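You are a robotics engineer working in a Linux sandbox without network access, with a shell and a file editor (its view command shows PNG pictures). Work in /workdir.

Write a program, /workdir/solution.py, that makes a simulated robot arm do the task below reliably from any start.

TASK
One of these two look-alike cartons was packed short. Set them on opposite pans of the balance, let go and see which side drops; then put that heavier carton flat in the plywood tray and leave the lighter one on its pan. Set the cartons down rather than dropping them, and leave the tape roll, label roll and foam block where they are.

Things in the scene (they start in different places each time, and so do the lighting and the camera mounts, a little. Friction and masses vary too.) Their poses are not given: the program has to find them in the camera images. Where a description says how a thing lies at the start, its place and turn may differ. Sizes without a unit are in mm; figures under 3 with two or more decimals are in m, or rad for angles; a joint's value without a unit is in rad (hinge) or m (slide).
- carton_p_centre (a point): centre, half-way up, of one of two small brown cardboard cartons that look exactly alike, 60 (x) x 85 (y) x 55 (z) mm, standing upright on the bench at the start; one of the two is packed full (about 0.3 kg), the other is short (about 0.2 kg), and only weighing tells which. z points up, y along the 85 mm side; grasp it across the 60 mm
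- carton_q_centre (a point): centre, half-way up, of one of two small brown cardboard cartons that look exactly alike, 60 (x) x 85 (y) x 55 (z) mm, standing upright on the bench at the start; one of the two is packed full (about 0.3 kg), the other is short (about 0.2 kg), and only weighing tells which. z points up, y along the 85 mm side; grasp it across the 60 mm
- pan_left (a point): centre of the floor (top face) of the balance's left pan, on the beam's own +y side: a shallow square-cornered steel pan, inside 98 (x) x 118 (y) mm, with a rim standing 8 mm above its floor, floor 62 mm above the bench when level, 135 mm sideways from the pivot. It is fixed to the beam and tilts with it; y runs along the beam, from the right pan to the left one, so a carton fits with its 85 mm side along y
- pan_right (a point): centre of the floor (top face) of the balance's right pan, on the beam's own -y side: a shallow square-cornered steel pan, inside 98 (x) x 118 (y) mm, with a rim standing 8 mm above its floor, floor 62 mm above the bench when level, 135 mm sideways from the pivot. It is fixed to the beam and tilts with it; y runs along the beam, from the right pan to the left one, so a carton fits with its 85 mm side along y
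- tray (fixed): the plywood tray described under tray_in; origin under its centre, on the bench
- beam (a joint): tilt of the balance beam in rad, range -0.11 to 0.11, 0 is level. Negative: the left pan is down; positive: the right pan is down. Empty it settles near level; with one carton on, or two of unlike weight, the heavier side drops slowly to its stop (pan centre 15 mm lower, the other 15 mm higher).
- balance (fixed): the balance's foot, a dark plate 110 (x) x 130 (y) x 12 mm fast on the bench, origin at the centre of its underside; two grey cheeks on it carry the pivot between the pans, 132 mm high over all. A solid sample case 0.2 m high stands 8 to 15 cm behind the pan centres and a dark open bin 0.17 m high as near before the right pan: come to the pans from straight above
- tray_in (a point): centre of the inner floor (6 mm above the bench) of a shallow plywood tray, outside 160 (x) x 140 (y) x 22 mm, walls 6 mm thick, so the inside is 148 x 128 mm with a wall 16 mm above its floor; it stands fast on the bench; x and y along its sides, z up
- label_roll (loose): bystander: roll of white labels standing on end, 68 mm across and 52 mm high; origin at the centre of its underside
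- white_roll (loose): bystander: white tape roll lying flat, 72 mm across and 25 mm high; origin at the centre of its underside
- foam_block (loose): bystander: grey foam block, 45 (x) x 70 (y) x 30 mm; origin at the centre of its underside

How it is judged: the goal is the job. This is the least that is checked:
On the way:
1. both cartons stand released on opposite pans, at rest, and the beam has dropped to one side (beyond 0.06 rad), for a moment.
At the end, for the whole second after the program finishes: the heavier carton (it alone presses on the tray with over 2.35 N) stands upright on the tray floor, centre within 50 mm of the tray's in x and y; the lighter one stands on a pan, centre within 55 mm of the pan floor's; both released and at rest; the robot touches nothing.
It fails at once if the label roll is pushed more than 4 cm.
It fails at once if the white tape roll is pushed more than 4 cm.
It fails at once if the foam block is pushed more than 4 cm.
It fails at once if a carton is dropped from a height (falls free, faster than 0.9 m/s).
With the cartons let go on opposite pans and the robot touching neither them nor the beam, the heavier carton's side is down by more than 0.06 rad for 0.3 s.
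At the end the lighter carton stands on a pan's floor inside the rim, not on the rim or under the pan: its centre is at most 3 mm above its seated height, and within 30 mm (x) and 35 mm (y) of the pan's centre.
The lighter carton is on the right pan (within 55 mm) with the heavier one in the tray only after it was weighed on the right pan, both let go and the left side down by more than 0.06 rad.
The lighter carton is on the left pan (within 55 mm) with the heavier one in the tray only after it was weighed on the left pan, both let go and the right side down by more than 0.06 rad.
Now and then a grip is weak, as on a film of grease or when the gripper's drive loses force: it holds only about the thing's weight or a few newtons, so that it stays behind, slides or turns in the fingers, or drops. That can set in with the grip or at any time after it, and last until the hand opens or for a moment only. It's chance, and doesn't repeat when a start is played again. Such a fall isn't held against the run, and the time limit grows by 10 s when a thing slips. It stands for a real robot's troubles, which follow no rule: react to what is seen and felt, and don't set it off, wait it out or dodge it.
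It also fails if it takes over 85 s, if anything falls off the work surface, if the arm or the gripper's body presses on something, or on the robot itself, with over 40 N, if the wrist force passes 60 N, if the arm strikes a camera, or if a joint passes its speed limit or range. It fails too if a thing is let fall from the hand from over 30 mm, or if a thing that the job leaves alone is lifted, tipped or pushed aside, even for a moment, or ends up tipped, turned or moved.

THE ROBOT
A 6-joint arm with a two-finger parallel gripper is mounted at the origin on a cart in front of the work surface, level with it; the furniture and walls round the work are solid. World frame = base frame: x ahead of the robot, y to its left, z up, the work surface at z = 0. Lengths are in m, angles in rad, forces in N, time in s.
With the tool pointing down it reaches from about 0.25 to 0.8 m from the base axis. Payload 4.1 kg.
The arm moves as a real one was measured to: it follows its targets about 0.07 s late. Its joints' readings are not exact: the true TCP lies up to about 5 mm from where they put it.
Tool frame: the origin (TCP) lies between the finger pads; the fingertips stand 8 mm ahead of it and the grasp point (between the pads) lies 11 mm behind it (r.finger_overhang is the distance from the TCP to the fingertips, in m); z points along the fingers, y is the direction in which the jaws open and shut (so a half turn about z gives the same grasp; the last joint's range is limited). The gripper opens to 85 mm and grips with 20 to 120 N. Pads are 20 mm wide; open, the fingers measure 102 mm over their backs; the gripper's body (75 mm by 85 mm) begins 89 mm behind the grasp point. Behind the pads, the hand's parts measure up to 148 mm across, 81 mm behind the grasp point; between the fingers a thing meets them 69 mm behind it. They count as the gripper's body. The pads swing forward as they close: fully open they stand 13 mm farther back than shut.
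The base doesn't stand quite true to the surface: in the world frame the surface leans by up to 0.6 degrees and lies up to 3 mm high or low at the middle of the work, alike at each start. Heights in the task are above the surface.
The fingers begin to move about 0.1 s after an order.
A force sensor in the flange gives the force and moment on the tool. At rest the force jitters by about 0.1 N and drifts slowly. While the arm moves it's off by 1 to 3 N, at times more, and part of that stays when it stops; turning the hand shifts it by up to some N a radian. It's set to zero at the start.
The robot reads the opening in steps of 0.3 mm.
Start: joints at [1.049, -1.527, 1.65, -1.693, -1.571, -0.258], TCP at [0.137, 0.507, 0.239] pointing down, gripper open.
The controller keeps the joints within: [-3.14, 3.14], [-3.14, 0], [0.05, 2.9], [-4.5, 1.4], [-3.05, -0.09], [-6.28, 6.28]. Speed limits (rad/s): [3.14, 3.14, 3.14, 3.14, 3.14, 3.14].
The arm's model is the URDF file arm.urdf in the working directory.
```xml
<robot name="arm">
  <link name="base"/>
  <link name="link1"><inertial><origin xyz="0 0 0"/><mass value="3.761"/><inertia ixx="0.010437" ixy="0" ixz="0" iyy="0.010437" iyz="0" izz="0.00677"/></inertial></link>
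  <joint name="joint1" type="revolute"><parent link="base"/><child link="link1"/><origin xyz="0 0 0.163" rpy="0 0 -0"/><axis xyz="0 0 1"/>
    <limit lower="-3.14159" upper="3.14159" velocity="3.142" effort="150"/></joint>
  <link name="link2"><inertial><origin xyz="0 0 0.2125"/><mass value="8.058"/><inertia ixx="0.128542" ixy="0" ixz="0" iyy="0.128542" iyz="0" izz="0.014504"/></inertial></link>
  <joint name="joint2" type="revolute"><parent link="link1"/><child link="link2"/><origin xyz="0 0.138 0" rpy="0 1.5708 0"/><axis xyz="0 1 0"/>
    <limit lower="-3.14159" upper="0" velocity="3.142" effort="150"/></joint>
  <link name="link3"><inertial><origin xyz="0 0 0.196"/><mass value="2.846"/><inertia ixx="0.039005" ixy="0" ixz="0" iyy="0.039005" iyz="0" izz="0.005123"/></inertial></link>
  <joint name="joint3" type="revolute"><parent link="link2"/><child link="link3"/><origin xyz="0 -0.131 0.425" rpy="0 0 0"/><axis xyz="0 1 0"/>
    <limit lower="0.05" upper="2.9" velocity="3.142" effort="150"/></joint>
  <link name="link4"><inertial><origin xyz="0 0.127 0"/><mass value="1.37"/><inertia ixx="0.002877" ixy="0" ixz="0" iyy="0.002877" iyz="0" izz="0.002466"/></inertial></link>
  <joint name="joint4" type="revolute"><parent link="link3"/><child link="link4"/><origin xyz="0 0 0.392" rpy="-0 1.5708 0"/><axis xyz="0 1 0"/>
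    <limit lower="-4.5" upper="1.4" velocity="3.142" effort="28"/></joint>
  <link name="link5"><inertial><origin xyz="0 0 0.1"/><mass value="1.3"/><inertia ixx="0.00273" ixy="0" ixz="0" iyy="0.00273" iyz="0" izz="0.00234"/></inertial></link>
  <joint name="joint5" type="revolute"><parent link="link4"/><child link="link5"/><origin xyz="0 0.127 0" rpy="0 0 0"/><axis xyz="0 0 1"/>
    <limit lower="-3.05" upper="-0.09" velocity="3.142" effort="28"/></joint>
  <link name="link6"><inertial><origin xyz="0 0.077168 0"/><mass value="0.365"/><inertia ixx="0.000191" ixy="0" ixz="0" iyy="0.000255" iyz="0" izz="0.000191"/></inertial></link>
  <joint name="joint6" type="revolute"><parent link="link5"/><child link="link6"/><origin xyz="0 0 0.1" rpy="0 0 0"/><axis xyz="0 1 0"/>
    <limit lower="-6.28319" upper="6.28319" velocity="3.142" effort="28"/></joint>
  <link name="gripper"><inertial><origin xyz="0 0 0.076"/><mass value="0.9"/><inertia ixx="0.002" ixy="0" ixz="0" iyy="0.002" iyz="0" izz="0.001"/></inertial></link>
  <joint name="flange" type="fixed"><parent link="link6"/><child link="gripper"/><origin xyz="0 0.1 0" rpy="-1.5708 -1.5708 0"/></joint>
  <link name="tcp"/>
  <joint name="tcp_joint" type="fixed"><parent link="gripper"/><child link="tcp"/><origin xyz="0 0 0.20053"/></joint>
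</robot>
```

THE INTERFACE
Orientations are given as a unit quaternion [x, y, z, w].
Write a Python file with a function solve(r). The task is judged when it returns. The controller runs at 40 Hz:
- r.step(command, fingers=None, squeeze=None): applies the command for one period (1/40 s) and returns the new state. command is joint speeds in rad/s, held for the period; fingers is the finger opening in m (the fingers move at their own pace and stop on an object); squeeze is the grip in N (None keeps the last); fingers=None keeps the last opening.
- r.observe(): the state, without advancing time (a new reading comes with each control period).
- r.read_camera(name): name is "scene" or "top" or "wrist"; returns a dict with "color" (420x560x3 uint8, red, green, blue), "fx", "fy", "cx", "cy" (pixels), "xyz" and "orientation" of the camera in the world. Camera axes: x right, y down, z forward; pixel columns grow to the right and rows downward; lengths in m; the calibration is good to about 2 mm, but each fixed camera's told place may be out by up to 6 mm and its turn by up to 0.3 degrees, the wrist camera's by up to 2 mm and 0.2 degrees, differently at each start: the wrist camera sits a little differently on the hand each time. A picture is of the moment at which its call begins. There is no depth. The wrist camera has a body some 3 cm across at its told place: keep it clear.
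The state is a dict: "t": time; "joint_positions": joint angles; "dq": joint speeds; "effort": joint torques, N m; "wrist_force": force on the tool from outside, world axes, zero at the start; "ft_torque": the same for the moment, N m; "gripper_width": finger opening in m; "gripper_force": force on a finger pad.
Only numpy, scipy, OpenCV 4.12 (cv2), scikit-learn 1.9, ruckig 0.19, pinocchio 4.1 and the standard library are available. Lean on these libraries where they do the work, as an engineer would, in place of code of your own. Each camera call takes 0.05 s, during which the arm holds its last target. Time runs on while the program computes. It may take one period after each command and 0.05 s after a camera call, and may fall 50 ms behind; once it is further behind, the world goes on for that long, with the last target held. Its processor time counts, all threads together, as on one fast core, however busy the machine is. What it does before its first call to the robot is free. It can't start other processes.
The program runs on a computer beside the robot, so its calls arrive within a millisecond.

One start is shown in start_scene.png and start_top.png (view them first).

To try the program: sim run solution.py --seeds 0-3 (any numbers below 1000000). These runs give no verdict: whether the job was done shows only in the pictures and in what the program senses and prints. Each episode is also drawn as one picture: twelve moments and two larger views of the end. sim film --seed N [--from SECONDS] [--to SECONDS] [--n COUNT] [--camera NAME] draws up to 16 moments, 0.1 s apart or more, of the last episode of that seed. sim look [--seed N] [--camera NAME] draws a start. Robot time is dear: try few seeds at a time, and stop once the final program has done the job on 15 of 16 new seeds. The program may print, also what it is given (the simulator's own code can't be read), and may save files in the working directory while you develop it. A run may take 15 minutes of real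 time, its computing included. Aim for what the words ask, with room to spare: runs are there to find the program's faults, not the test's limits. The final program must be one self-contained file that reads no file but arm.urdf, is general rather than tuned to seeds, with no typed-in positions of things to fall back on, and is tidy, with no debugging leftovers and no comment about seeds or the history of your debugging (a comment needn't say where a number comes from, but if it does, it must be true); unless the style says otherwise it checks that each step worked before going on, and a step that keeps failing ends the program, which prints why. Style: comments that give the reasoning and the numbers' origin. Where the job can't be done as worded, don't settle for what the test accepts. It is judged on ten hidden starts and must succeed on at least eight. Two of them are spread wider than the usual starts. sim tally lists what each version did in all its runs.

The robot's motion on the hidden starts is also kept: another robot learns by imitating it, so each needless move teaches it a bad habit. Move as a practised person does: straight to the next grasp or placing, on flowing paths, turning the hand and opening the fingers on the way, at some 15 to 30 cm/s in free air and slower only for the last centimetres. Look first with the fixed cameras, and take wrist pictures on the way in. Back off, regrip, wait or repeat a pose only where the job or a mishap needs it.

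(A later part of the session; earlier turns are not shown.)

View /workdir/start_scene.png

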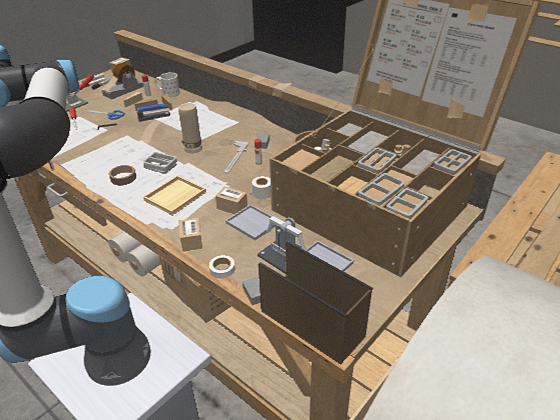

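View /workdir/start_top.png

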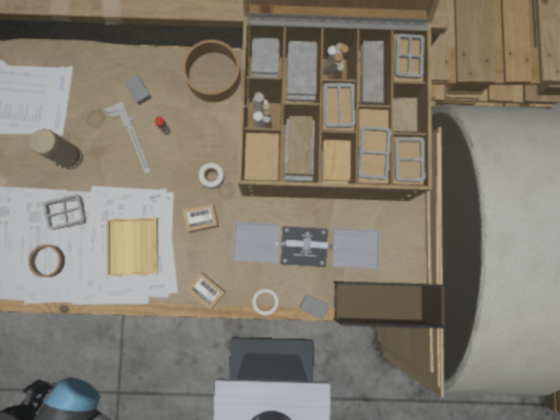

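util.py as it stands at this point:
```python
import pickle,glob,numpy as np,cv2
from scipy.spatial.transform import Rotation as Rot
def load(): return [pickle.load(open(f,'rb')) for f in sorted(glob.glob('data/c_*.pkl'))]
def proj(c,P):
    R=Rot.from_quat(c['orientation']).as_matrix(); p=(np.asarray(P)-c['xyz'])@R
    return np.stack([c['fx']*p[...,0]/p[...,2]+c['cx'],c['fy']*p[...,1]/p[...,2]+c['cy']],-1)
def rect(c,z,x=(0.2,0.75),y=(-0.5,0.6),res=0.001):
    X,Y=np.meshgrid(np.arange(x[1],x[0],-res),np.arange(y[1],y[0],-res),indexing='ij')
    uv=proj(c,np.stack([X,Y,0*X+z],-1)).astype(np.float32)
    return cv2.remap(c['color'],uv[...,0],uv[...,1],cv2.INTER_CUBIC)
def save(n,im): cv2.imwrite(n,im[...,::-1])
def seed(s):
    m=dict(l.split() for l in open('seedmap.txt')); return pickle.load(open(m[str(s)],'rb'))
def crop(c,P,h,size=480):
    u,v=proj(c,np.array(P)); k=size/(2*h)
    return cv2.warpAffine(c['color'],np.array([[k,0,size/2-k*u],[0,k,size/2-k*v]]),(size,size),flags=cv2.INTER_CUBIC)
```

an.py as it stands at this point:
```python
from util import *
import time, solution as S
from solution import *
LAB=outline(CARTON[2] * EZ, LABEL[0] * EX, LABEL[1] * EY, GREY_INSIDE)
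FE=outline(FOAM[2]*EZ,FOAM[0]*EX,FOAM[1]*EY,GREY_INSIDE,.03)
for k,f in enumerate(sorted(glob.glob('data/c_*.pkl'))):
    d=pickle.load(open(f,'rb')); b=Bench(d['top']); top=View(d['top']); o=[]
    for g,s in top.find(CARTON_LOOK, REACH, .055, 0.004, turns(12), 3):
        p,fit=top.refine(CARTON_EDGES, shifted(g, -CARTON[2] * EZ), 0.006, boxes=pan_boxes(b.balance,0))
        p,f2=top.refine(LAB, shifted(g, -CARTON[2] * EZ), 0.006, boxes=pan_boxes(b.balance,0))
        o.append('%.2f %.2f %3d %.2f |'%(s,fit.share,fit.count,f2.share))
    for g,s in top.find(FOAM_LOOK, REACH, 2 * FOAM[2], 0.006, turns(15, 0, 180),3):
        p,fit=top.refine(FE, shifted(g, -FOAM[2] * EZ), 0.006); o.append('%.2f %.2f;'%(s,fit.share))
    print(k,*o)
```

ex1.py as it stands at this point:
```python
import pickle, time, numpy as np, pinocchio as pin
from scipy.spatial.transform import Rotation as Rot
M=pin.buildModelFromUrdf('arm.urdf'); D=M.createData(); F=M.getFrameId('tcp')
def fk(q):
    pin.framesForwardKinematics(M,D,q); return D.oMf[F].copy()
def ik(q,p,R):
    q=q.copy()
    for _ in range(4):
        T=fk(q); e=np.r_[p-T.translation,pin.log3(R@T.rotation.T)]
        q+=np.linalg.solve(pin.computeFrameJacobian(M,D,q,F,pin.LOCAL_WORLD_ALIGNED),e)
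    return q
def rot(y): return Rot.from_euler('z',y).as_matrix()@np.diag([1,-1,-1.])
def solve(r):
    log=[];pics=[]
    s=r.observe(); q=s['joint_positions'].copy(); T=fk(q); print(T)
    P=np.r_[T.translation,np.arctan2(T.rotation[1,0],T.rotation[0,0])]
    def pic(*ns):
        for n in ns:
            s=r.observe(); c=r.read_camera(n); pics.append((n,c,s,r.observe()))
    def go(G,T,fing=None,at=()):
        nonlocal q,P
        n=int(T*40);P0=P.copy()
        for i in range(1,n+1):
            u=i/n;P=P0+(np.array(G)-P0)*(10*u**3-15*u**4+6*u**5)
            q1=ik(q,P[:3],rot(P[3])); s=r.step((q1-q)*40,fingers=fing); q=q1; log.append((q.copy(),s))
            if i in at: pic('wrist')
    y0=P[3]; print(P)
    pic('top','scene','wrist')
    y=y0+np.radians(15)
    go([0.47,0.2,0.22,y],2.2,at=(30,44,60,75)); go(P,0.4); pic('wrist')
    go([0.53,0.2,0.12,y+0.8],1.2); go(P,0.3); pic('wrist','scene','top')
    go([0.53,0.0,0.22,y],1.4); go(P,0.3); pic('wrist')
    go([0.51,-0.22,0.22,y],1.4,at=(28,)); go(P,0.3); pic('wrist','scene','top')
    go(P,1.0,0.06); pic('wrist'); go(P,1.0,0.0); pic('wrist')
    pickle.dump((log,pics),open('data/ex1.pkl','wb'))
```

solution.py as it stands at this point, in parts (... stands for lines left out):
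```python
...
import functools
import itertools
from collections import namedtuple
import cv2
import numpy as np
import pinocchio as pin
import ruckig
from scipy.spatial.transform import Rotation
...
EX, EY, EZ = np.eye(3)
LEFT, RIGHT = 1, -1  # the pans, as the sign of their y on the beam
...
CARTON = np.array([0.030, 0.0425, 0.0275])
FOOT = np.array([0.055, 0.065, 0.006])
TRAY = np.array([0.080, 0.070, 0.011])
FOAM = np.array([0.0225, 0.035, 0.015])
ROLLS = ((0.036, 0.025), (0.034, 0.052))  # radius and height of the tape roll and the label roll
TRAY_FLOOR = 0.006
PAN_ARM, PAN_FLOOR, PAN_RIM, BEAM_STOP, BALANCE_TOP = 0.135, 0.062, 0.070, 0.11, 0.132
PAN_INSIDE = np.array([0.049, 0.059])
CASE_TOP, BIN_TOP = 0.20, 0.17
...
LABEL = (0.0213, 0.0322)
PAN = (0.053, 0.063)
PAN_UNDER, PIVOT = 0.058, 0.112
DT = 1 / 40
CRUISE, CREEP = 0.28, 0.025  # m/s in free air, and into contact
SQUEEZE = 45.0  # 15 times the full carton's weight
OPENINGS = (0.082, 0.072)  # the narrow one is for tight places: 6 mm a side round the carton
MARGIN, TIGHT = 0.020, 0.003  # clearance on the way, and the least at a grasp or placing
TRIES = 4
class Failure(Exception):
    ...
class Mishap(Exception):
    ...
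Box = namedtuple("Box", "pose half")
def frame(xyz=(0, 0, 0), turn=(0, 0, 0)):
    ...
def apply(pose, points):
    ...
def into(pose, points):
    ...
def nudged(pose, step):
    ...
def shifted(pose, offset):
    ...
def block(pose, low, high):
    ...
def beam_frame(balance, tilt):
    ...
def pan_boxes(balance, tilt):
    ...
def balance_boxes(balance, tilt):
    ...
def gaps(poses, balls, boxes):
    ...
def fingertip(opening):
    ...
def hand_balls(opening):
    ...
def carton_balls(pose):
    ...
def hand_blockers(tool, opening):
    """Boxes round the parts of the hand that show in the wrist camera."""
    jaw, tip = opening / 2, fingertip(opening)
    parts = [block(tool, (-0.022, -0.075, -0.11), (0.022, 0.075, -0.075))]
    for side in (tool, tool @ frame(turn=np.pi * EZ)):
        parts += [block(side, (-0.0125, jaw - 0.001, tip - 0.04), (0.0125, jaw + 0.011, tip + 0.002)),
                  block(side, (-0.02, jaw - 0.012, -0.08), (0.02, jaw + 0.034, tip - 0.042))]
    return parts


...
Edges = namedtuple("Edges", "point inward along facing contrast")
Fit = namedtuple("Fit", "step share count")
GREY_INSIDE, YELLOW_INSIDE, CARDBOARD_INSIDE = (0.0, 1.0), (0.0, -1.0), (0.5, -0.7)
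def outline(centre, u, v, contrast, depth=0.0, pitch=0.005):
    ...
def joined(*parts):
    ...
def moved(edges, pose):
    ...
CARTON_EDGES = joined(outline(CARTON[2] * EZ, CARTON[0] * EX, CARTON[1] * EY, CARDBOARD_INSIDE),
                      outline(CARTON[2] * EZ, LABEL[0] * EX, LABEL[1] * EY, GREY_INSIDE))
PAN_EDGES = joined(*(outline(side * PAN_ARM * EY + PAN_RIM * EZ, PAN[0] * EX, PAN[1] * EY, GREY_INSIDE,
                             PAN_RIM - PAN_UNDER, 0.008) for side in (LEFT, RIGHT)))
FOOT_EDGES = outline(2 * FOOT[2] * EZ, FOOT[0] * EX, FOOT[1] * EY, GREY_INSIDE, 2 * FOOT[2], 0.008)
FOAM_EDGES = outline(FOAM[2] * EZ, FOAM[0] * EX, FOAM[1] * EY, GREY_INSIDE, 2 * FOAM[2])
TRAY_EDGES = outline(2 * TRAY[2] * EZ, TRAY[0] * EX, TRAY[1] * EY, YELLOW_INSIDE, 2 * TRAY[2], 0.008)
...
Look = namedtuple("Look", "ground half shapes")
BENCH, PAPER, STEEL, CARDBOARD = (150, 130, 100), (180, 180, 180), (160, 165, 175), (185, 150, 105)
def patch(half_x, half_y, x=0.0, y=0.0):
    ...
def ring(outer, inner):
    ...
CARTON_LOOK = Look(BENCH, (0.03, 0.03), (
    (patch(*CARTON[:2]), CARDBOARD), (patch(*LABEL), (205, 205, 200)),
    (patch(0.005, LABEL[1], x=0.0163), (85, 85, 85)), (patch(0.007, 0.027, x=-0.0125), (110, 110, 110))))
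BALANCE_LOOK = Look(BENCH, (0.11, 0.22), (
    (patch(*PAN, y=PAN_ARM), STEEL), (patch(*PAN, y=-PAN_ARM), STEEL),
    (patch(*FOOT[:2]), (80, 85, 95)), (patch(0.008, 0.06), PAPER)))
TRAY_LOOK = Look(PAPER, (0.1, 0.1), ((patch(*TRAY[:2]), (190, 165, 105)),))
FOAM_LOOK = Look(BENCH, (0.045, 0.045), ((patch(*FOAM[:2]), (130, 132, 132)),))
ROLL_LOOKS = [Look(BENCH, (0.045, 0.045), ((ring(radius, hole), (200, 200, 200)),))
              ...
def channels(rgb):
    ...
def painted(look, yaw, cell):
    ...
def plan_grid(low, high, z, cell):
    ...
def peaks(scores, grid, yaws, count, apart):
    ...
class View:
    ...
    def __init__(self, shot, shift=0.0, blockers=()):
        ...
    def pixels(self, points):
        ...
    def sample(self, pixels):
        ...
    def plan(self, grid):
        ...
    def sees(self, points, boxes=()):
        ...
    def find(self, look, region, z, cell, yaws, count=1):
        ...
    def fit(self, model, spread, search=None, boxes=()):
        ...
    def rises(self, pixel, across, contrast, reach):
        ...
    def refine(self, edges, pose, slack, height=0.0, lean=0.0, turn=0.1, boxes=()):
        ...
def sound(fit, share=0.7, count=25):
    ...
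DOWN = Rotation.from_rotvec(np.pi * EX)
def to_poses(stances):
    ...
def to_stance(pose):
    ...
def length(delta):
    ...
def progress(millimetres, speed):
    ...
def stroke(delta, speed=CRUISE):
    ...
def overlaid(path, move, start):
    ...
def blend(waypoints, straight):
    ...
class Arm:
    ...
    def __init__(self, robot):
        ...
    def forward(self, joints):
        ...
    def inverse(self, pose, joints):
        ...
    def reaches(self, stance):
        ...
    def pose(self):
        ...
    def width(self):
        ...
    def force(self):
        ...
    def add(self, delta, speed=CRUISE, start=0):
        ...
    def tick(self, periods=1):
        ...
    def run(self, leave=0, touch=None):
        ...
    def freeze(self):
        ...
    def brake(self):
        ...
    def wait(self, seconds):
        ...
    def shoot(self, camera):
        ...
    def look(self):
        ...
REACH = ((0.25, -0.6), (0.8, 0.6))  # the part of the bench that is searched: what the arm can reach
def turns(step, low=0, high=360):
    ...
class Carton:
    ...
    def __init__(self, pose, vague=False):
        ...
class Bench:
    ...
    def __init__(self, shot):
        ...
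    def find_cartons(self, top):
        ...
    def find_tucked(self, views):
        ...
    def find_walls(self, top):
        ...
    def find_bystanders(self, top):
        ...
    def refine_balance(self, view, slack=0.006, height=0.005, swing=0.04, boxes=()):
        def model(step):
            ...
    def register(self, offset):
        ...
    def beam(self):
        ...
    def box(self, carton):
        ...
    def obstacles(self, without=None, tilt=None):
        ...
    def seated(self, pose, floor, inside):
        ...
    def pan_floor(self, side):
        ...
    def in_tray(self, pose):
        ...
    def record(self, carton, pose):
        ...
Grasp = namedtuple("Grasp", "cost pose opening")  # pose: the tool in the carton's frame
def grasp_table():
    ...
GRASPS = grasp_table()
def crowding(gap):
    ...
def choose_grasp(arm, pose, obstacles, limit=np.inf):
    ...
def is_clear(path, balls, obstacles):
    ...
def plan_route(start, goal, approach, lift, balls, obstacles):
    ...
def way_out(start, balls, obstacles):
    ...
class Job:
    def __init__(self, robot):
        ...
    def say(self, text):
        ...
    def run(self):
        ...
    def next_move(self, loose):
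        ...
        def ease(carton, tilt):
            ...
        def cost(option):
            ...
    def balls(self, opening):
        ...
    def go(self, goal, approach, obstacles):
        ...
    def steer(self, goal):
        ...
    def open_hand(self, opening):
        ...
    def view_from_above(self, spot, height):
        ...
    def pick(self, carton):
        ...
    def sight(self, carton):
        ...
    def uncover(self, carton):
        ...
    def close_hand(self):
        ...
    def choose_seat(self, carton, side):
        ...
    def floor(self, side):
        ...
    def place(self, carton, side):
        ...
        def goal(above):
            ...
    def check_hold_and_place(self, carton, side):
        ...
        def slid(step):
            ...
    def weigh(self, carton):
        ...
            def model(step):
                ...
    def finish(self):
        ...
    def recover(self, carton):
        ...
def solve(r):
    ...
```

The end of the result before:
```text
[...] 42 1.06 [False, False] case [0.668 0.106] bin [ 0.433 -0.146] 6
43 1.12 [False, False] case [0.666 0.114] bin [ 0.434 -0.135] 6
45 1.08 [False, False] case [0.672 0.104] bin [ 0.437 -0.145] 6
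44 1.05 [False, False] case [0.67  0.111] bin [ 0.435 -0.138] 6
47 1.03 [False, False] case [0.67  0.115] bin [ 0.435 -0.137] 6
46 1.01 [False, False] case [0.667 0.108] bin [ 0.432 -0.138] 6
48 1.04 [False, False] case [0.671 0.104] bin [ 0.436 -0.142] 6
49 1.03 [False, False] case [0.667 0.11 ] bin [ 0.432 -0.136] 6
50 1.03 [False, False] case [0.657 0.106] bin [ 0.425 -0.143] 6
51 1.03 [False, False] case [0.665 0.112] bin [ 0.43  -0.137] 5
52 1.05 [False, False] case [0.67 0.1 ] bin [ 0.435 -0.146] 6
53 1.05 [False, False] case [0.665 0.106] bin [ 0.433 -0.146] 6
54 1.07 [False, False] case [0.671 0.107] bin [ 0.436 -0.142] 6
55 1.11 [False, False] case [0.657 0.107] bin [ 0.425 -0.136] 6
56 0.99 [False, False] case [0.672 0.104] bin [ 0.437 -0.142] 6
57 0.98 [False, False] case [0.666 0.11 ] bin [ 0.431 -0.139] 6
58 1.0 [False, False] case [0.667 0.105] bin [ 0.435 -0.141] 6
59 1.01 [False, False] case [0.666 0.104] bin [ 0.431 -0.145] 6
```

```bash
cd /workdir; mkdir -p logs; cat > wrap.txt <<'E'

_solve = solve
def solve(r):
    import pickle, time, traceback
    log, pics = [], []
    class R:
        def observe(s): return r.observe()
        def step(s, c, fingers=None, squeeze=None):
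            if HOOK: fingers, squeeze = HOOK(log, fingers, squeeze)
            st = r.step(c, fingers=fingers, squeeze=squeeze); log.append((np.array(c), fingers, st)); return st
        def read_camera(s, n):
            st = r.observe(); c = r.read_camera(n); pics.append((n, c, st)); return c
    try: _solve(R())
    except Exception: print(traceback.format_exc())
    f = 'logs/%d.pkl' % time.time_ns(); pickle.dump((log, pics), open(f, 'wb')); print('LOG', f)
HOOK = None
E
cat > dev.sh <<'E'
#!/bin/bash
cat solution.py wrap.txt $2 > dev.py
sim run dev.py --seeds $1 | tee last.log
grep -E "^seed [0-9]+:|LOG" last.log | paste - - | awk '{gsub(":","",$2); print $2,$NF}' | while read s f; do cp $f logs/s$s.pkl; rm $f; done
E
chmod +x dev.sh; ./dev.sh 24-25
```

```text
seed 24: ran (6.97 s, 0.25 s of it while the program computed)
  peaks (forces smoothed over 0.04 s; joint_speed as a share of its limit): {'wrist_N': 10.07, 'joint_speed': 0.58}
  printed:
      2.1 s  DBG sight Fit(step=array([0.0072, 0.0036, 0.    , 0.    , 0.    , 0.    ]), share=0.0, count=0) [0.42357594 0.24031921 0.13718081]
      2.2 s  DBG sight Fit(step=array([ 7.24279637e-03, -4.23567227e-03, -1.92952465e-03,  3.61192947e-08,
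           -4.51061907e-08,  1.76927939e-02]), share=np.float64(1.0), count=np.int64(32)) [0.44143459 0.22358167 0.13062548]
      3.1 s  grasped a carton, 58.2 mm across
      4.6 s  DBG hold Fit(step=array([ 1.07554623e-03, -5.90827472e-05, -2.78859147e-03, -1.09334561e-02]), share=np.float64(0.7777777777777778), count=np.int64(28)) [0 0 0 0]
      4.6 s  DBG balance False [0. 0. 0.] 3.529118352031851e-08
      5.6 s  DBG released Fit(step=array([-0.0011081 ,  0.00269638, -0.0113432 , -0.03786535,  0.00353741,
           -0.00481078]), share=np.float64(0.6470588235294118), count=np.int64(33)) [-0.0014761   0.0047082   0.01420474]
      5.6 s  mishap: the carton is not properly in its place
    giving up: no recovery yet
    LOG logs/1799216757431416808.pkl
seed 25: ran (5.16 s, 0.11 s of it while the program computed)
  peaks (forces smoothed over 0.04 s; joint_speed as a share of its limit): {'wrist_N': 12.5, 'joint_speed': 0.28}
  printed:
      2.1 s  DBG sight Fit(step=array([0., 0., 0., 0., 0., 0.]), share=0.0, count=0) [0.4548975  0.20076975 0.13499249]
      2.2 s  DBG sight Fit(step=array([ 1.01135691e-02,  2.85391080e-03, -2.82939554e-03, -3.21294623e-08,
            1.44194768e-08,  3.25442140e-03]), share=np.float64(1.0), count=np.int64(35)) [0.47328689 0.18294477 0.12876674]
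      3.1 s  grasped a carton, 58.2 mm across
      3.9 s  mishap: the carton slipped out of the fingers
    giving up: no recovery yet
    LOG logs/1799216783640411830.pkl
seed 24 drawn, picture: /workdir/pics/film_63_24.png
seed 25 drawn, picture: /workdir/pics/film_63_25.png
2 run
```

```bash
cd /workdir; cat > show.py <<'E'
import sys
from util import *
from ex1 import fk
np.set_printoptions(precision=3,suppress=True,linewidth=200)
log,pics=pickle.load(open(f'logs/s{sys.argv[1]}.pkl','rb'))
if len(sys.argv)>2:
    t0,t1=map(float,sys.argv[2:4]); k=int(sys.argv[4]) if len(sys.argv)>4 else 1
    for c,f,s in log[::k]:
        if t0<=s['t']<=t1: print('%.3f'%s['t'],fk(s['joint_positions']).translation.round(4),s['wrist_force'].round(1),s['ft_torque'].round(2),f,'%.4f'%s['gripper_width'],'%.1f'%s['gripper_force'])
ims=[]
for n,c,s in pics:
    im=c['color'].copy(); cv2.putText(im,'%.2f'%s['t'],(5,20),0,0.7,(255,0,0),2); ims.append(im)
ims=ims[:24]; ims+=[ims[0]*0]*(-len(ims)%4)
save('a.png',np.vstack([np.hstack(ims[i:i+4]) for i in range(0,len(ims),4)]))
E
python3 show.py 25 2.7 4; python3 show.py 24 2.7 5.7 2
```

View /workdir/a.png

View /workdir/pics/film_63_25.png

```text
2.708 [0.534 0.137 0.03 ] [-0.1 -0.5 -1.1] [ 0.01 -0.04 -0.01] 0.082 0.0819 0.0
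2.733 [0.534 0.137 0.026] [-0.4 -0.6 -1.2] [ 0.   -0.03 -0.01] 0.082 0.0819 0.0
2.758 [0.533 0.137 0.024] [-0.9 -0.7 -1.5] [ 0.   -0.04  0.  ] 0.082 0.0819 0.0
2.783 [0.533 0.137 0.022] [-1.2 -0.3 -0.8] [ 0.   -0.04 -0.  ] 0.082 0.0819 0.0
2.808 [0.534 0.137 0.021] [ 0.5 -0.6 -0.1] [-0.02 -0.02  0.  ] 0.082 0.0819 0.0
2.833 [0.534 0.137 0.02 ] [-0.2 -0.2 -0.4] [-0.02 -0.03  0.  ] 0.04 0.0819 0.0
2.858 [0.534 0.137 0.02 ] [-0.8  0.1 -0.1] [-0.01 -0.04  0.  ] 0.04 0.0819 0.0
2.883 [0.534 0.137 0.019] [-0.3  0.1  0.2] [-0.01 -0.03  0.  ] 0.04 0.0819 0.0
2.908 [0.534 0.137 0.019] [-0.5  0.1  0.4] [-0.01 -0.04  0.01] 0.04 0.0819 0.0
2.933 [0.534 0.137 0.019] [-0.4  0.2  0.4] [-0.01 -0.05  0.  ] 0.04 0.0796 0.0
2.958 [0.534 0.137 0.019] [-0.2 -0.1  0.6] [-0.01 -0.04  0.01] 0.04 0.0760 0.0
2.983 [0.534 0.137 0.019] [-0.4 -0.1  0.3] [-0.   -0.04  0.  ] 0.04 0.0724 0.0
3.008 [0.534 0.137 0.019] [-0.6 -0.1  0.4] [ 0.   -0.04  0.01] 0.04 0.0688 0.0
3.033 [0.534 0.137 0.019] [-0.4 -0.1  0.5] [-0.01 -0.04 -0.01] 0.04 0.0648 0.0
3.058 [0.534 0.137 0.019] [-0.3 -0.1  0.4] [-0.   -0.03  0.  ] 0.04 0.0612 0.0
3.083 [0.534 0.137 0.02 ] [-8.4 -1.3 16.2] [-0.26  2.09  0.01] 0.04 0.0582 46.4
3.108 [0.534 0.137 0.02 ] [-2.5  0.2  5.9] [ 0.02  0.86 -0.  ] 0.04 0.0582 48.5
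3.133 [0.534 0.137 0.02 ] [-2.   0.3  9.3] [-0.    0.73  0.  ] 0.04 0.0582 49.0
3.158 [0.534 0.137 0.02 ] [-2.   0.4  9.5] [-0.04  0.77  0.01] 0.04 0.0582 49.0
3.183 [0.534 0.137 0.02 ] [-2.  -0.1  9. ] [-0.04  0.71  0.01] 0.04 0.0582 49.0
3.208 [0.534 0.137 0.02 ] [-1.3  0.3  6.9] [-0.01  0.43  0.01] 0.04 0.0582 48.8
3.233 [0.534 0.137 0.02 ] [1.8 0.6 1.9] [ 0.15 -0.75  0.01] 0.04 0.0582 49.1
3.258 [0.534 0.137 0.02 ] [ 0.1  0.1 -2. ] [ 0.04 -0.31  0.  ] 0.04 0.0582 48.6
3.283 [0.534 0.137 0.021] [-0.8 -0.4 -3.4] [-0.01 -0.01 -0.  ] 0.04 0.0582 48.3
3.308 [0.534 0.137 0.021] [-0.7 -0.1 -2.6] [-0.02  0.02  0.01] 0.04 0.0589 27.3
3.333 [0.534 0.137 0.022] [ 0.1  0.3 -2.3] [ 0.01 -0.18  0.  ] 0.04 0.0592 17.4
3.358 [0.534 0.137 0.024] [ 0.6 -0.3 -2.2] [ 0.03 -0.25  0.01] 0.04 0.0592 16.6
3.383 [0.534 0.137 0.027] [ 0.5  0.1 -2.1] [ 0.03 -0.29  0.  ] 0.04 0.0592 15.6
3.408 [0.534 0.137 0.03 ] [ 0.4  0.9 -2.5] [ 0.04 -0.28  0.01] 0.04 0.0592 14.5
3.433 [0.534 0.137 0.033] [ 0.5  0.5 -1.8] [ 0.02 -0.21  0.  ] 0.04 0.0592 13.4
3.458 [0.534 0.137 0.037] [ 0.1 -0.1 -1.8] [ 0.02 -0.1  -0.  ] 0.04 0.0592 12.2
3.483 [0.534 0.137 0.042] [-0.1  0.4 -2.1] [-0.03  0.06  0.01] 0.04 0.0592 11.0
3.508 [0.534 0.137 0.047] [-0.6 -0.4 -2.2] [-0.05  0.22  0.  ] 0.04 0.0592 9.7
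3.533 [0.534 0.137 0.052] [-0.5 -0.5 -0.9] [-0.05  0.27  0.  ] 0.04 0.0592 8.1
3.558 [0.534 0.137 0.057] [-1.2 -0.3 -0.4] [ 0.02 -0.02  0.01] 0.04 0.0586 9.7
3.583 [0.534 0.137 0.062] [0.3 1.6 0.9] [0.04 0.13 0.  ] 0.04 0.0530 0.0
3.608 [0.534 0.136 0.068] [0.9 0.7 0.7] [ 0.1 -0.  -0. ] 0.04 0.0474 0.0
3.633 [0.534 0.135 0.073] [0.7 0.6 0.2] [ 0.12  0.02 -0.  ] 0.04 0.0418 0.0
3.658 [0.535 0.134 0.078] [-0.8  1.4 -0. ] [0.1  0.01 0.01] 0.04 0.0405 0.0
3.683 [0.535 0.132 0.082] [-0.3  2.   0.3] [ 0.1   0.02 -0.  ] 0.04 0.0401 0.0
3.708 [0.536 0.13  0.086] [-0.6  2.1  1.4] [ 0.04 -0.    0.01] 0.04 0.0401 0.0
3.733 [0.537 0.128 0.09 ] [-0.7  1.1  1.8] [ 0.01 -0.03  0.  ] 0.04 0.0401 0.0
3.758 [0.537 0.126 0.093] [-0.3  1.   0.6] [-0.05 -0.02  0.01] 0.04 0.0401 0.0
3.783 [0.538 0.123 0.095] [0.  0.7 0.6] [-0.08 -0.03  0.  ] 0.04 0.0401 0.0
3.808 [0.538 0.121 0.097] [-0.2 -0.6  0.5] [-0.1  -0.05 -0.  ] 0.04 0.0401 0.0
3.833 [0.539 0.12  0.098] [-0.2 -0.6  0.7] [-0.14 -0.06  0.01] 0.04 0.0401 0.0
3.858 [0.539 0.118 0.099] [-0.1 -0.6  1.5] [-0.15 -0.05  0.01] 0.04 0.0401 0.0
2.725 [0.5   0.171 0.025] [ 2.2 -1.1 -0.9] [-0.02 -0.03 -0.04] 0.082 0.0819 0.0
2.775 [0.5   0.171 0.022] [ 1.5 -1.1 -1.3] [-0.02 -0.02 -0.03] 0.082 0.0819 0.0
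2.825 [0.5   0.171 0.021] [ 1.2 -1.5 -0.7] [-0.02 -0.02 -0.04] 0.04 0.0819 0.0
2.875 [0.5   0.171 0.02 ] [ 1.2 -1.5 -0.2] [-0.02 -0.01 -0.04] 0.04 0.0819 0.0
2.925 [0.5   0.171 0.02 ] [ 1.2 -1.6 -0.3] [-0.02 -0.03 -0.03] 0.04 0.0760 0.0
2.975 [0.5   0.171 0.02 ] [ 1.1 -2.  -0.3] [-0.02 -0.01 -0.06] 0.04 0.0688 0.0
3.025 [0.5   0.171 0.02 ] [ 1.  -1.9 -0.1] [-0.02 -0.03 -0.05] 0.04 0.0612 0.0
3.075 [0.501 0.171 0.021] [-0.7 -1.   3.7] [ 0.11  0.6  -0.06] 0.04 0.0582 48.0
3.125 [0.501 0.171 0.021] [-0.3 -0.8  6.6] [ 0.07  0.49 -0.05] 0.04 0.0582 48.3
3.175 [0.501 0.171 0.021] [ 0.9 -0.8  3.9] [ 0.12  0.11 -0.06] 0.04 0.0582 48.2
3.225 [0.5   0.171 0.021] [ 1.1 -1.7 -4. ] [-0.02 -0.04 -0.04] 0.04 0.0579 48.7
3.275 [0.5   0.171 0.022] [ 1.6 -1.6 -4.4] [-0.02 -0.01 -0.04] 0.04 0.0579 48.7
3.325 [0.5   0.171 0.025] [ 1.  -1.8 -4.4] [-0.03 -0.02 -0.05] 0.04 0.0579 48.7
3.375 [0.5   0.171 0.03 ] [ 1.  -1.8 -4.5] [-0.02 -0.01 -0.04] 0.04 0.0579 48.7
3.425 [0.5   0.171 0.038] [ 1.  -1.8 -3.6] [-0.03 -0.02 -0.06] 0.04 0.0579 48.7
3.475 [0.5   0.171 0.048] [ 1.1 -3.  -4.4] [-0.01 -0.   -0.04] 0.04 0.0579 48.7
3.525 [0.5   0.171 0.058] [-0.  -3.1 -3.6] [ 0.02  0.01 -0.05] 0.04 0.0579 48.7
3.575 [0.5   0.171 0.068] [ 1.6 -0.9 -3.7] [ 0.08  0.02 -0.03] 0.04 0.0579 48.7
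3.625 [0.501 0.169 0.078] [ 0.7 -1.6 -3.5] [ 0.13  0.04 -0.05] 0.04 0.0579 48.7
3.675 [0.502 0.166 0.086] [ 0.8  0.7 -3.1] [ 0.17  0.04 -0.01] 0.04 0.0579 48.7
3.725 [0.504 0.161 0.093] [ 0.4 -0.  -3.4] [ 0.17  0.05 -0.03] 0.04 0.0579 48.7
3.775 [0.505 0.155 0.098] [ 1.1 -0.3 -3.4] [ 0.13  0.03 -0.03] 0.04 0.0579 48.7
3.825 [0.508 0.147 0.101] [ 1.5 -0.  -3.1] [ 0.08  0.02 -0.02] 0.04 0.0579 48.7
3.875 [0.51  0.138 0.104] [ 2.  -0.3 -3.2] [ 0.02 -0.01 -0.03] 0.04 0.0579 48.7
3.925 [0.513 0.129 0.106] [ 0.6 -1.3 -4. ] [-0.01  0.   -0.02] 0.04 0.0579 48.7
3.975 [0.516 0.12  0.108] [-0.  -0.8 -4.3] [-0.02 -0.02 -0.02] 0.04 0.0579 48.7
4.025 [0.519 0.111 0.111] [-0.1 -2.2 -4.2] [-0.01 -0.02 -0.03] 0.04 0.0579 48.7
4.075 [0.522 0.101 0.113] [ 0.9 -0.7 -4.3] [-0.03 -0.02 -0.03] 0.04 0.0579 48.7
4.125 [0.525 0.092 0.115] [-0.2 -1.5 -2.9] [-0.02 -0.02 -0.03] 0.04 0.0579 48.7
4.175 [0.527 0.083 0.118] [-1.2 -1.4 -2.9] [-0.03 -0.03 -0.02] 0.04 0.0579 48.7
4.225 [0.53  0.074 0.12 ] [ 0.1  0.2 -2.5] [-0.02 -0.02 -0.01] 0.04 0.0579 48.7
4.275 [0.533 0.065 0.122] [-0.4  0.3 -3.8] [-0.01 -0.01 -0.02] 0.04 0.0579 48.7
4.325 [0.536 0.055 0.124] [-1.2 -0.6 -3.6] [-0.02 -0.02 -0.02] 0.04 0.0579 48.7
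4.375 [0.539 0.046 0.127] [-0.5  0.5 -2.2] [-0.03 -0.02 -0.01] 0.04 0.0579 48.7
4.425 [0.542 0.037 0.129] [ 1.  -1.4 -4.3] [ 0.01 -0.01 -0.02] 0.04 0.0579 48.7
4.475 [0.544 0.028 0.132] [ 0.4 -1.  -3.9] [-0.   -0.01 -0.02] 0.04 0.0579 48.7
4.525 [0.547 0.018 0.134] [-0.3  0.6 -2.4] [ 0.17  0.04 -0.  ] 0.04 0.0579 48.7
4.625 [0.552 0.003 0.138] [-3.   4.3 -2.7] [ 0.55  0.13 -0.02] 0.04 0.0579 48.7
4.675 [ 0.554 -0.004  0.139] [-1.7 -0.1 -2.4] [-0.23 -0.07 -0.03] 0.04 0.0579 48.7
4.725 [ 0.556 -0.009  0.137] [-0.5 -0.1 -0.9] [-0.19 -0.07 -0.02] 0.04 0.0579 48.7
4.775 [ 0.557 -0.013  0.133] [-0.2 -1.3 -0.7] [-0.17 -0.09 -0.02] 0.04 0.0579 48.8
4.825 [ 0.558 -0.015  0.126] [-0.  -1.4 -2.3] [-0.18 -0.05 -0.01] 0.04 0.0579 48.8
4.875 [ 0.558 -0.015  0.118] [-0.7 -0.2 -3.4] [-0.13 -0.03 -0.02] 0.04 0.0579 48.8
4.925 [ 0.558 -0.016  0.11 ] [ 0.  -1.3 -2.8] [-0.08 -0.03 -0.01] 0.04 0.0579 48.7
4.975 [ 0.557 -0.015  0.102] [ 0.6  0.  -3.2] [-0.06 -0.03 -0.01] 0.04 0.0579 48.7
5.025 [ 0.557 -0.015  0.094] [-0.1  0.3 -4. ] [-0.05 -0.04 -0.  ] 0.04 0.0579 48.7
5.075 [ 0.557 -0.015  0.089] [-0.6 -0.2 -4.1] [-0.04 -0.02 -0.02] 0.04 0.0579 48.7
5.125 [ 0.557 -0.015  0.086] [-0.1 -0.1 -3.7] [-0.06 -0.   -0.01] 0.04 0.0579 48.7
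5.175 [ 0.557 -0.015  0.084] [-0.6  0.  -3. ] [-0.03  0.02 -0.03] 0.04 0.0579 48.8
5.225 [ 0.557 -0.015  0.082] [-0.8 -0.3 -2.9] [-0.11 -0.04 -0.01] 0.04 0.0579 48.8
5.275 [ 0.557 -0.015  0.08 ] [-0.3 -0.2 -2.2] [-0.12 -0.04 -0.01] 0.04 0.0579 48.8
5.325 [ 0.557 -0.015  0.079] [-0.  -0.2 -3.2] [-0.1  -0.04 -0.01] 0.04 0.0579 48.8
5.375 [ 0.557 -0.015  0.078] [-0.3 -0.6 -3.4] [-0.07 -0.02 -0.01] 0.04 0.0579 48.7
5.425 [ 0.557 -0.015  0.077] [-0.6 -0.3 -3.5] [-0.05 -0.01 -0.01] 0.082 0.0579 48.7
5.475 [ 0.557 -0.015  0.077] [-0.5 -0.3 -3.2] [-0.04 -0.02 -0.01] 0.082 0.0579 48.7
5.525 [ 0.557 -0.015  0.077] [-0.6 -0.3 -0. ] [-0.03 -0.01 -0.01] 0.082 0.0642 0.0
5.575 [ 0.558 -0.015  0.078] [-0.3 -0.4 -0.1] [-0.03 -0.   -0.01] 0.082 0.0714 0.0
5.625 [ 0.558 -0.015  0.078] [-0.5 -0.2  0.1] [-0.03 -0.   -0.01] 0.082 0.0790 0.0
```

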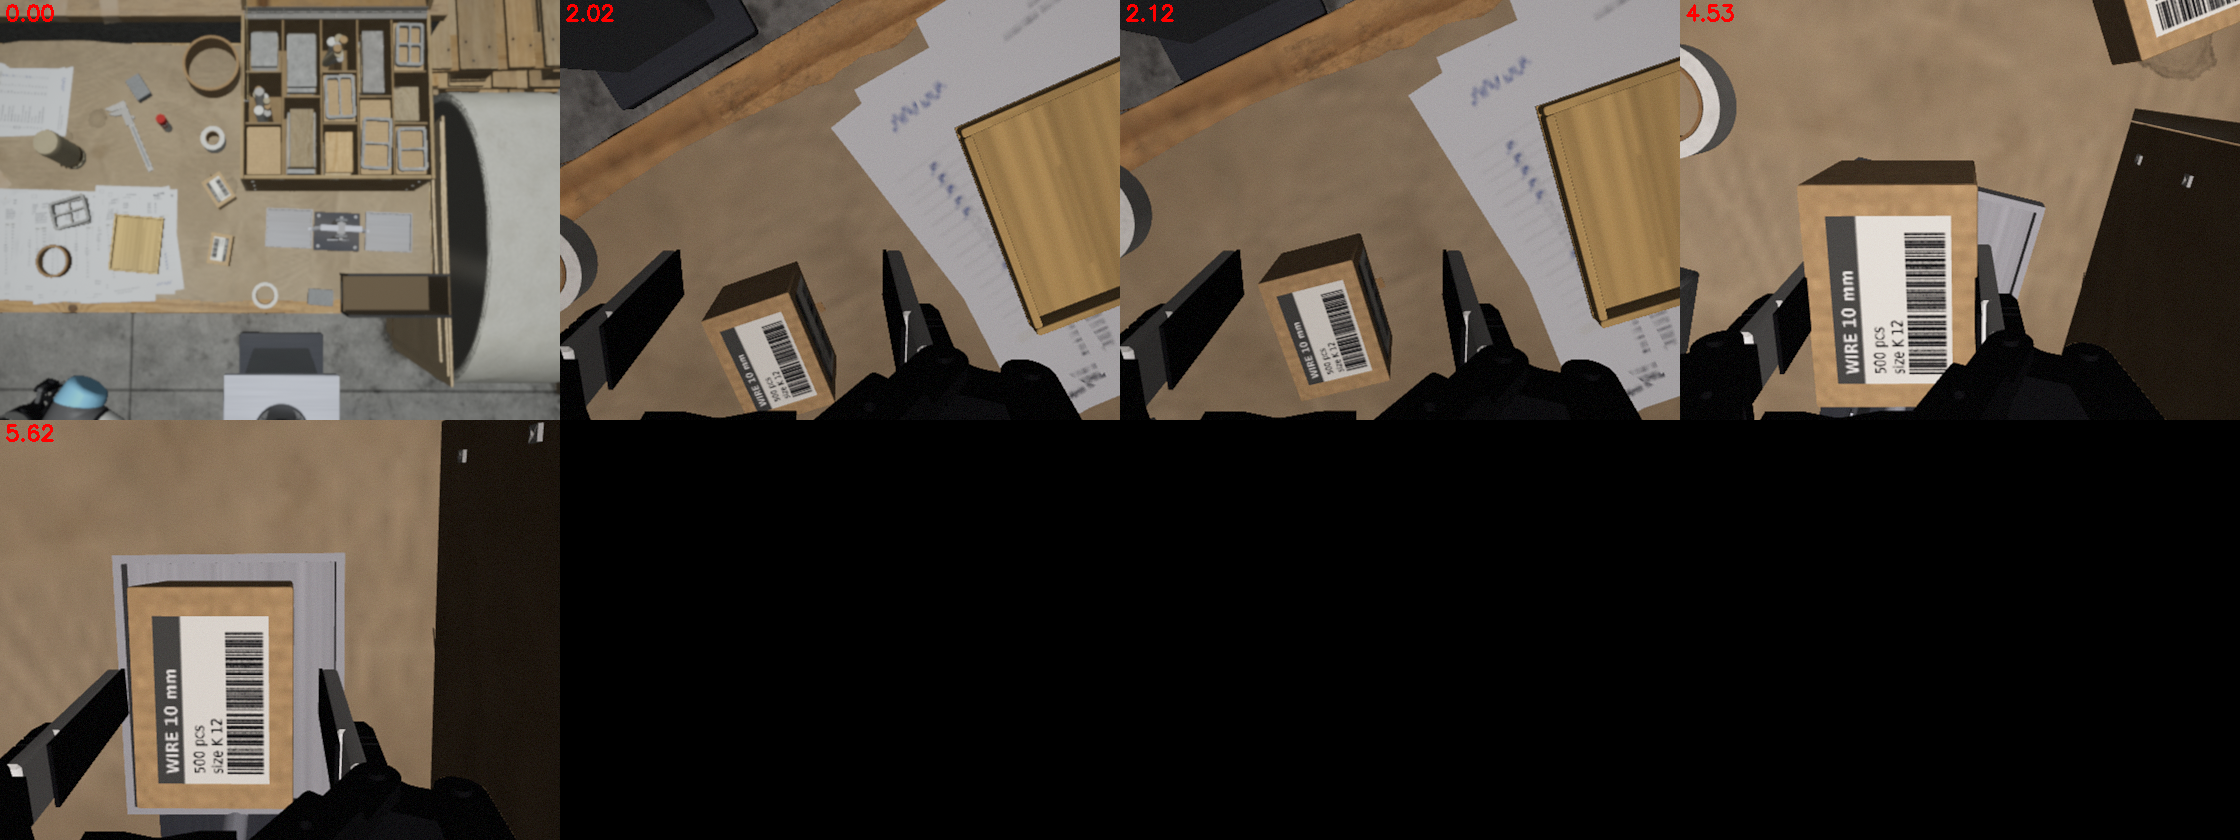

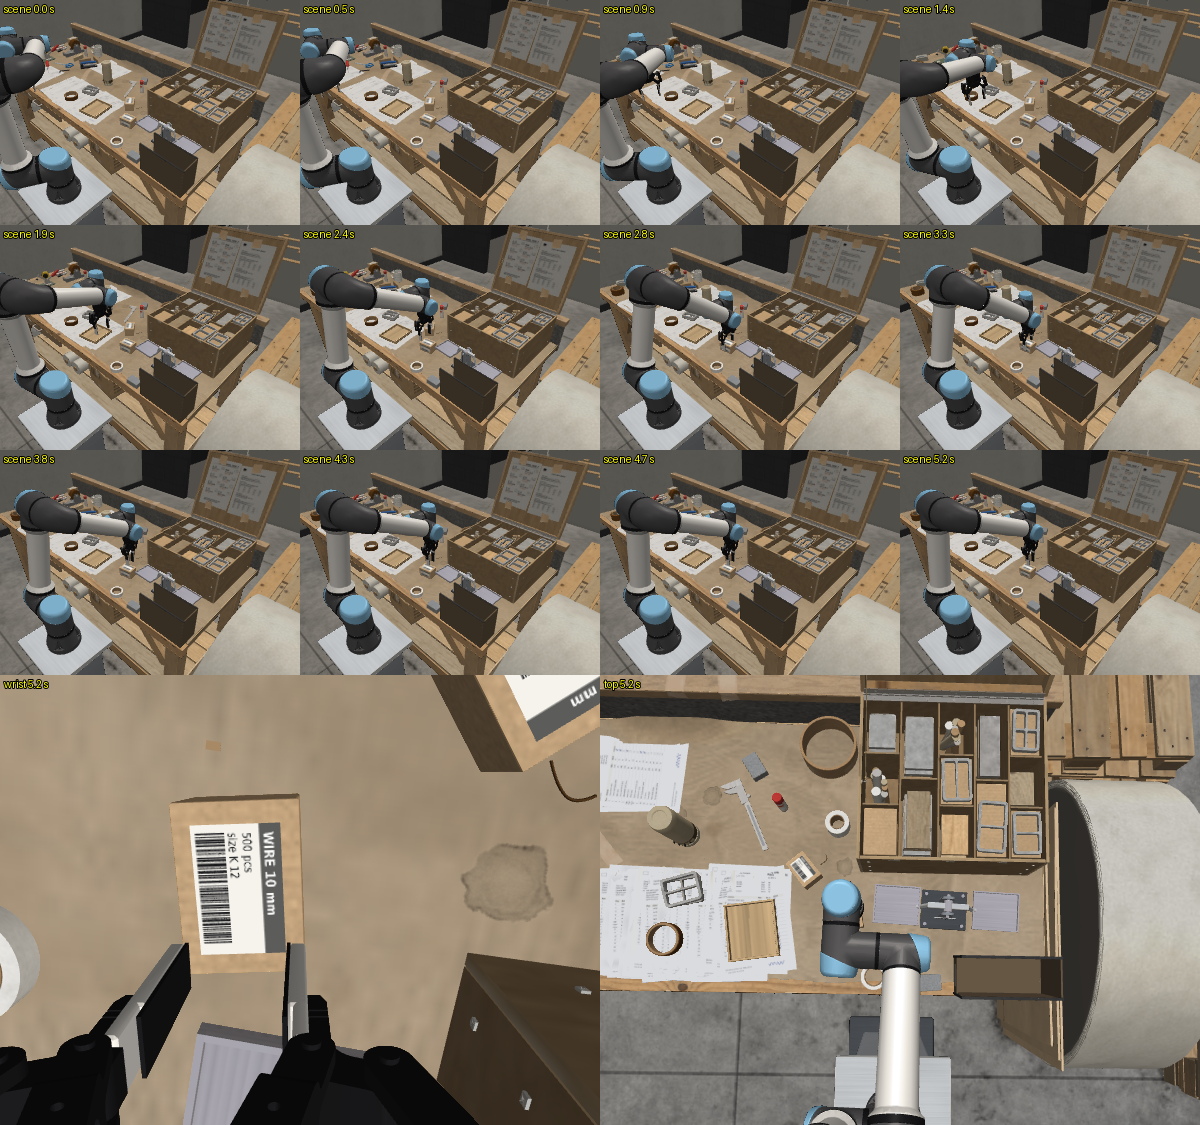

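```bash
cd /workdir; cat > ed.py <<'E'
class Ed:
    def __init__(s,f='solution.py'): s.f=f; s.s=open(f).read()
    def rep(s,a,b):
        assert s.s.count(a)==1,(s.s.count(a),a); s.s=s.s.replace(a,b)
    def cut(s,a,b,new):
        i=s.s.index(a); j=s.s.index(b,i); s.s=s.s[:i]+new+s.s[j:]
    def save(s): open(s.f,'w').write(s.s)
E
python3 - <<'E'
from ed import Ed
e=Ed()
e.cut("    parts = [block(tool, (-0.022","    return parts",'''    parts = [block(tool, (-0.015, -0.075, -0.13), (0.015, 0.075, -0.103))]
    for side in (tool, tool @ frame(turn=np.pi * EZ)):
        parts += [block(side, (-0.0115, jaw, -0.09), (0.0115, jaw + 0.01, tip + 0.001)),
                  block(side, (-0.015, jaw - 0.004, -0.11), (0.015, jaw + 0.034, tip - 0.075))]
''')
e.save()
E
cat > an.py <<'E'
from util import *
from solution import *
from ex1 import fk
log,pics=pickle.load(open('logs/s24.pkl','rb'))
l2,p2=pickle.load(open('data/ex1.pkl','rb'))
ims=[]
for n,c,s in [pics[1],pics[3],pics[4],p2[-2][:3],p2[-1][:3],p2[8][:3]]:
    T=fk(s['joint_positions']).homogeneous; v=View(c,blockers=hand_blockers(T,s['gripper_width']))
    u,w=np.meshgrid(np.arange(560),np.arange(420)); P=np.stack([(u-c['cx'])/c['fx'],(w-c['cy'])/c['fy'],u*0+1],-1)*.4@v.axes.T+v.eye
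    m=v.sees(P); im=(255*(c['color']/255)**0.5).astype(np.uint8); im[cv2.Canny(np.uint8(m)*255,1,2)>0]=(255,0,0); ims.append(cv2.resize(im,None,fx=1.25,fy=1.25))
save('a.png',np.vstack([np.hstack(ims[:3]),np.hstack(ims[3:])]))
E
python3 an.py
```

View /workdir/a.png

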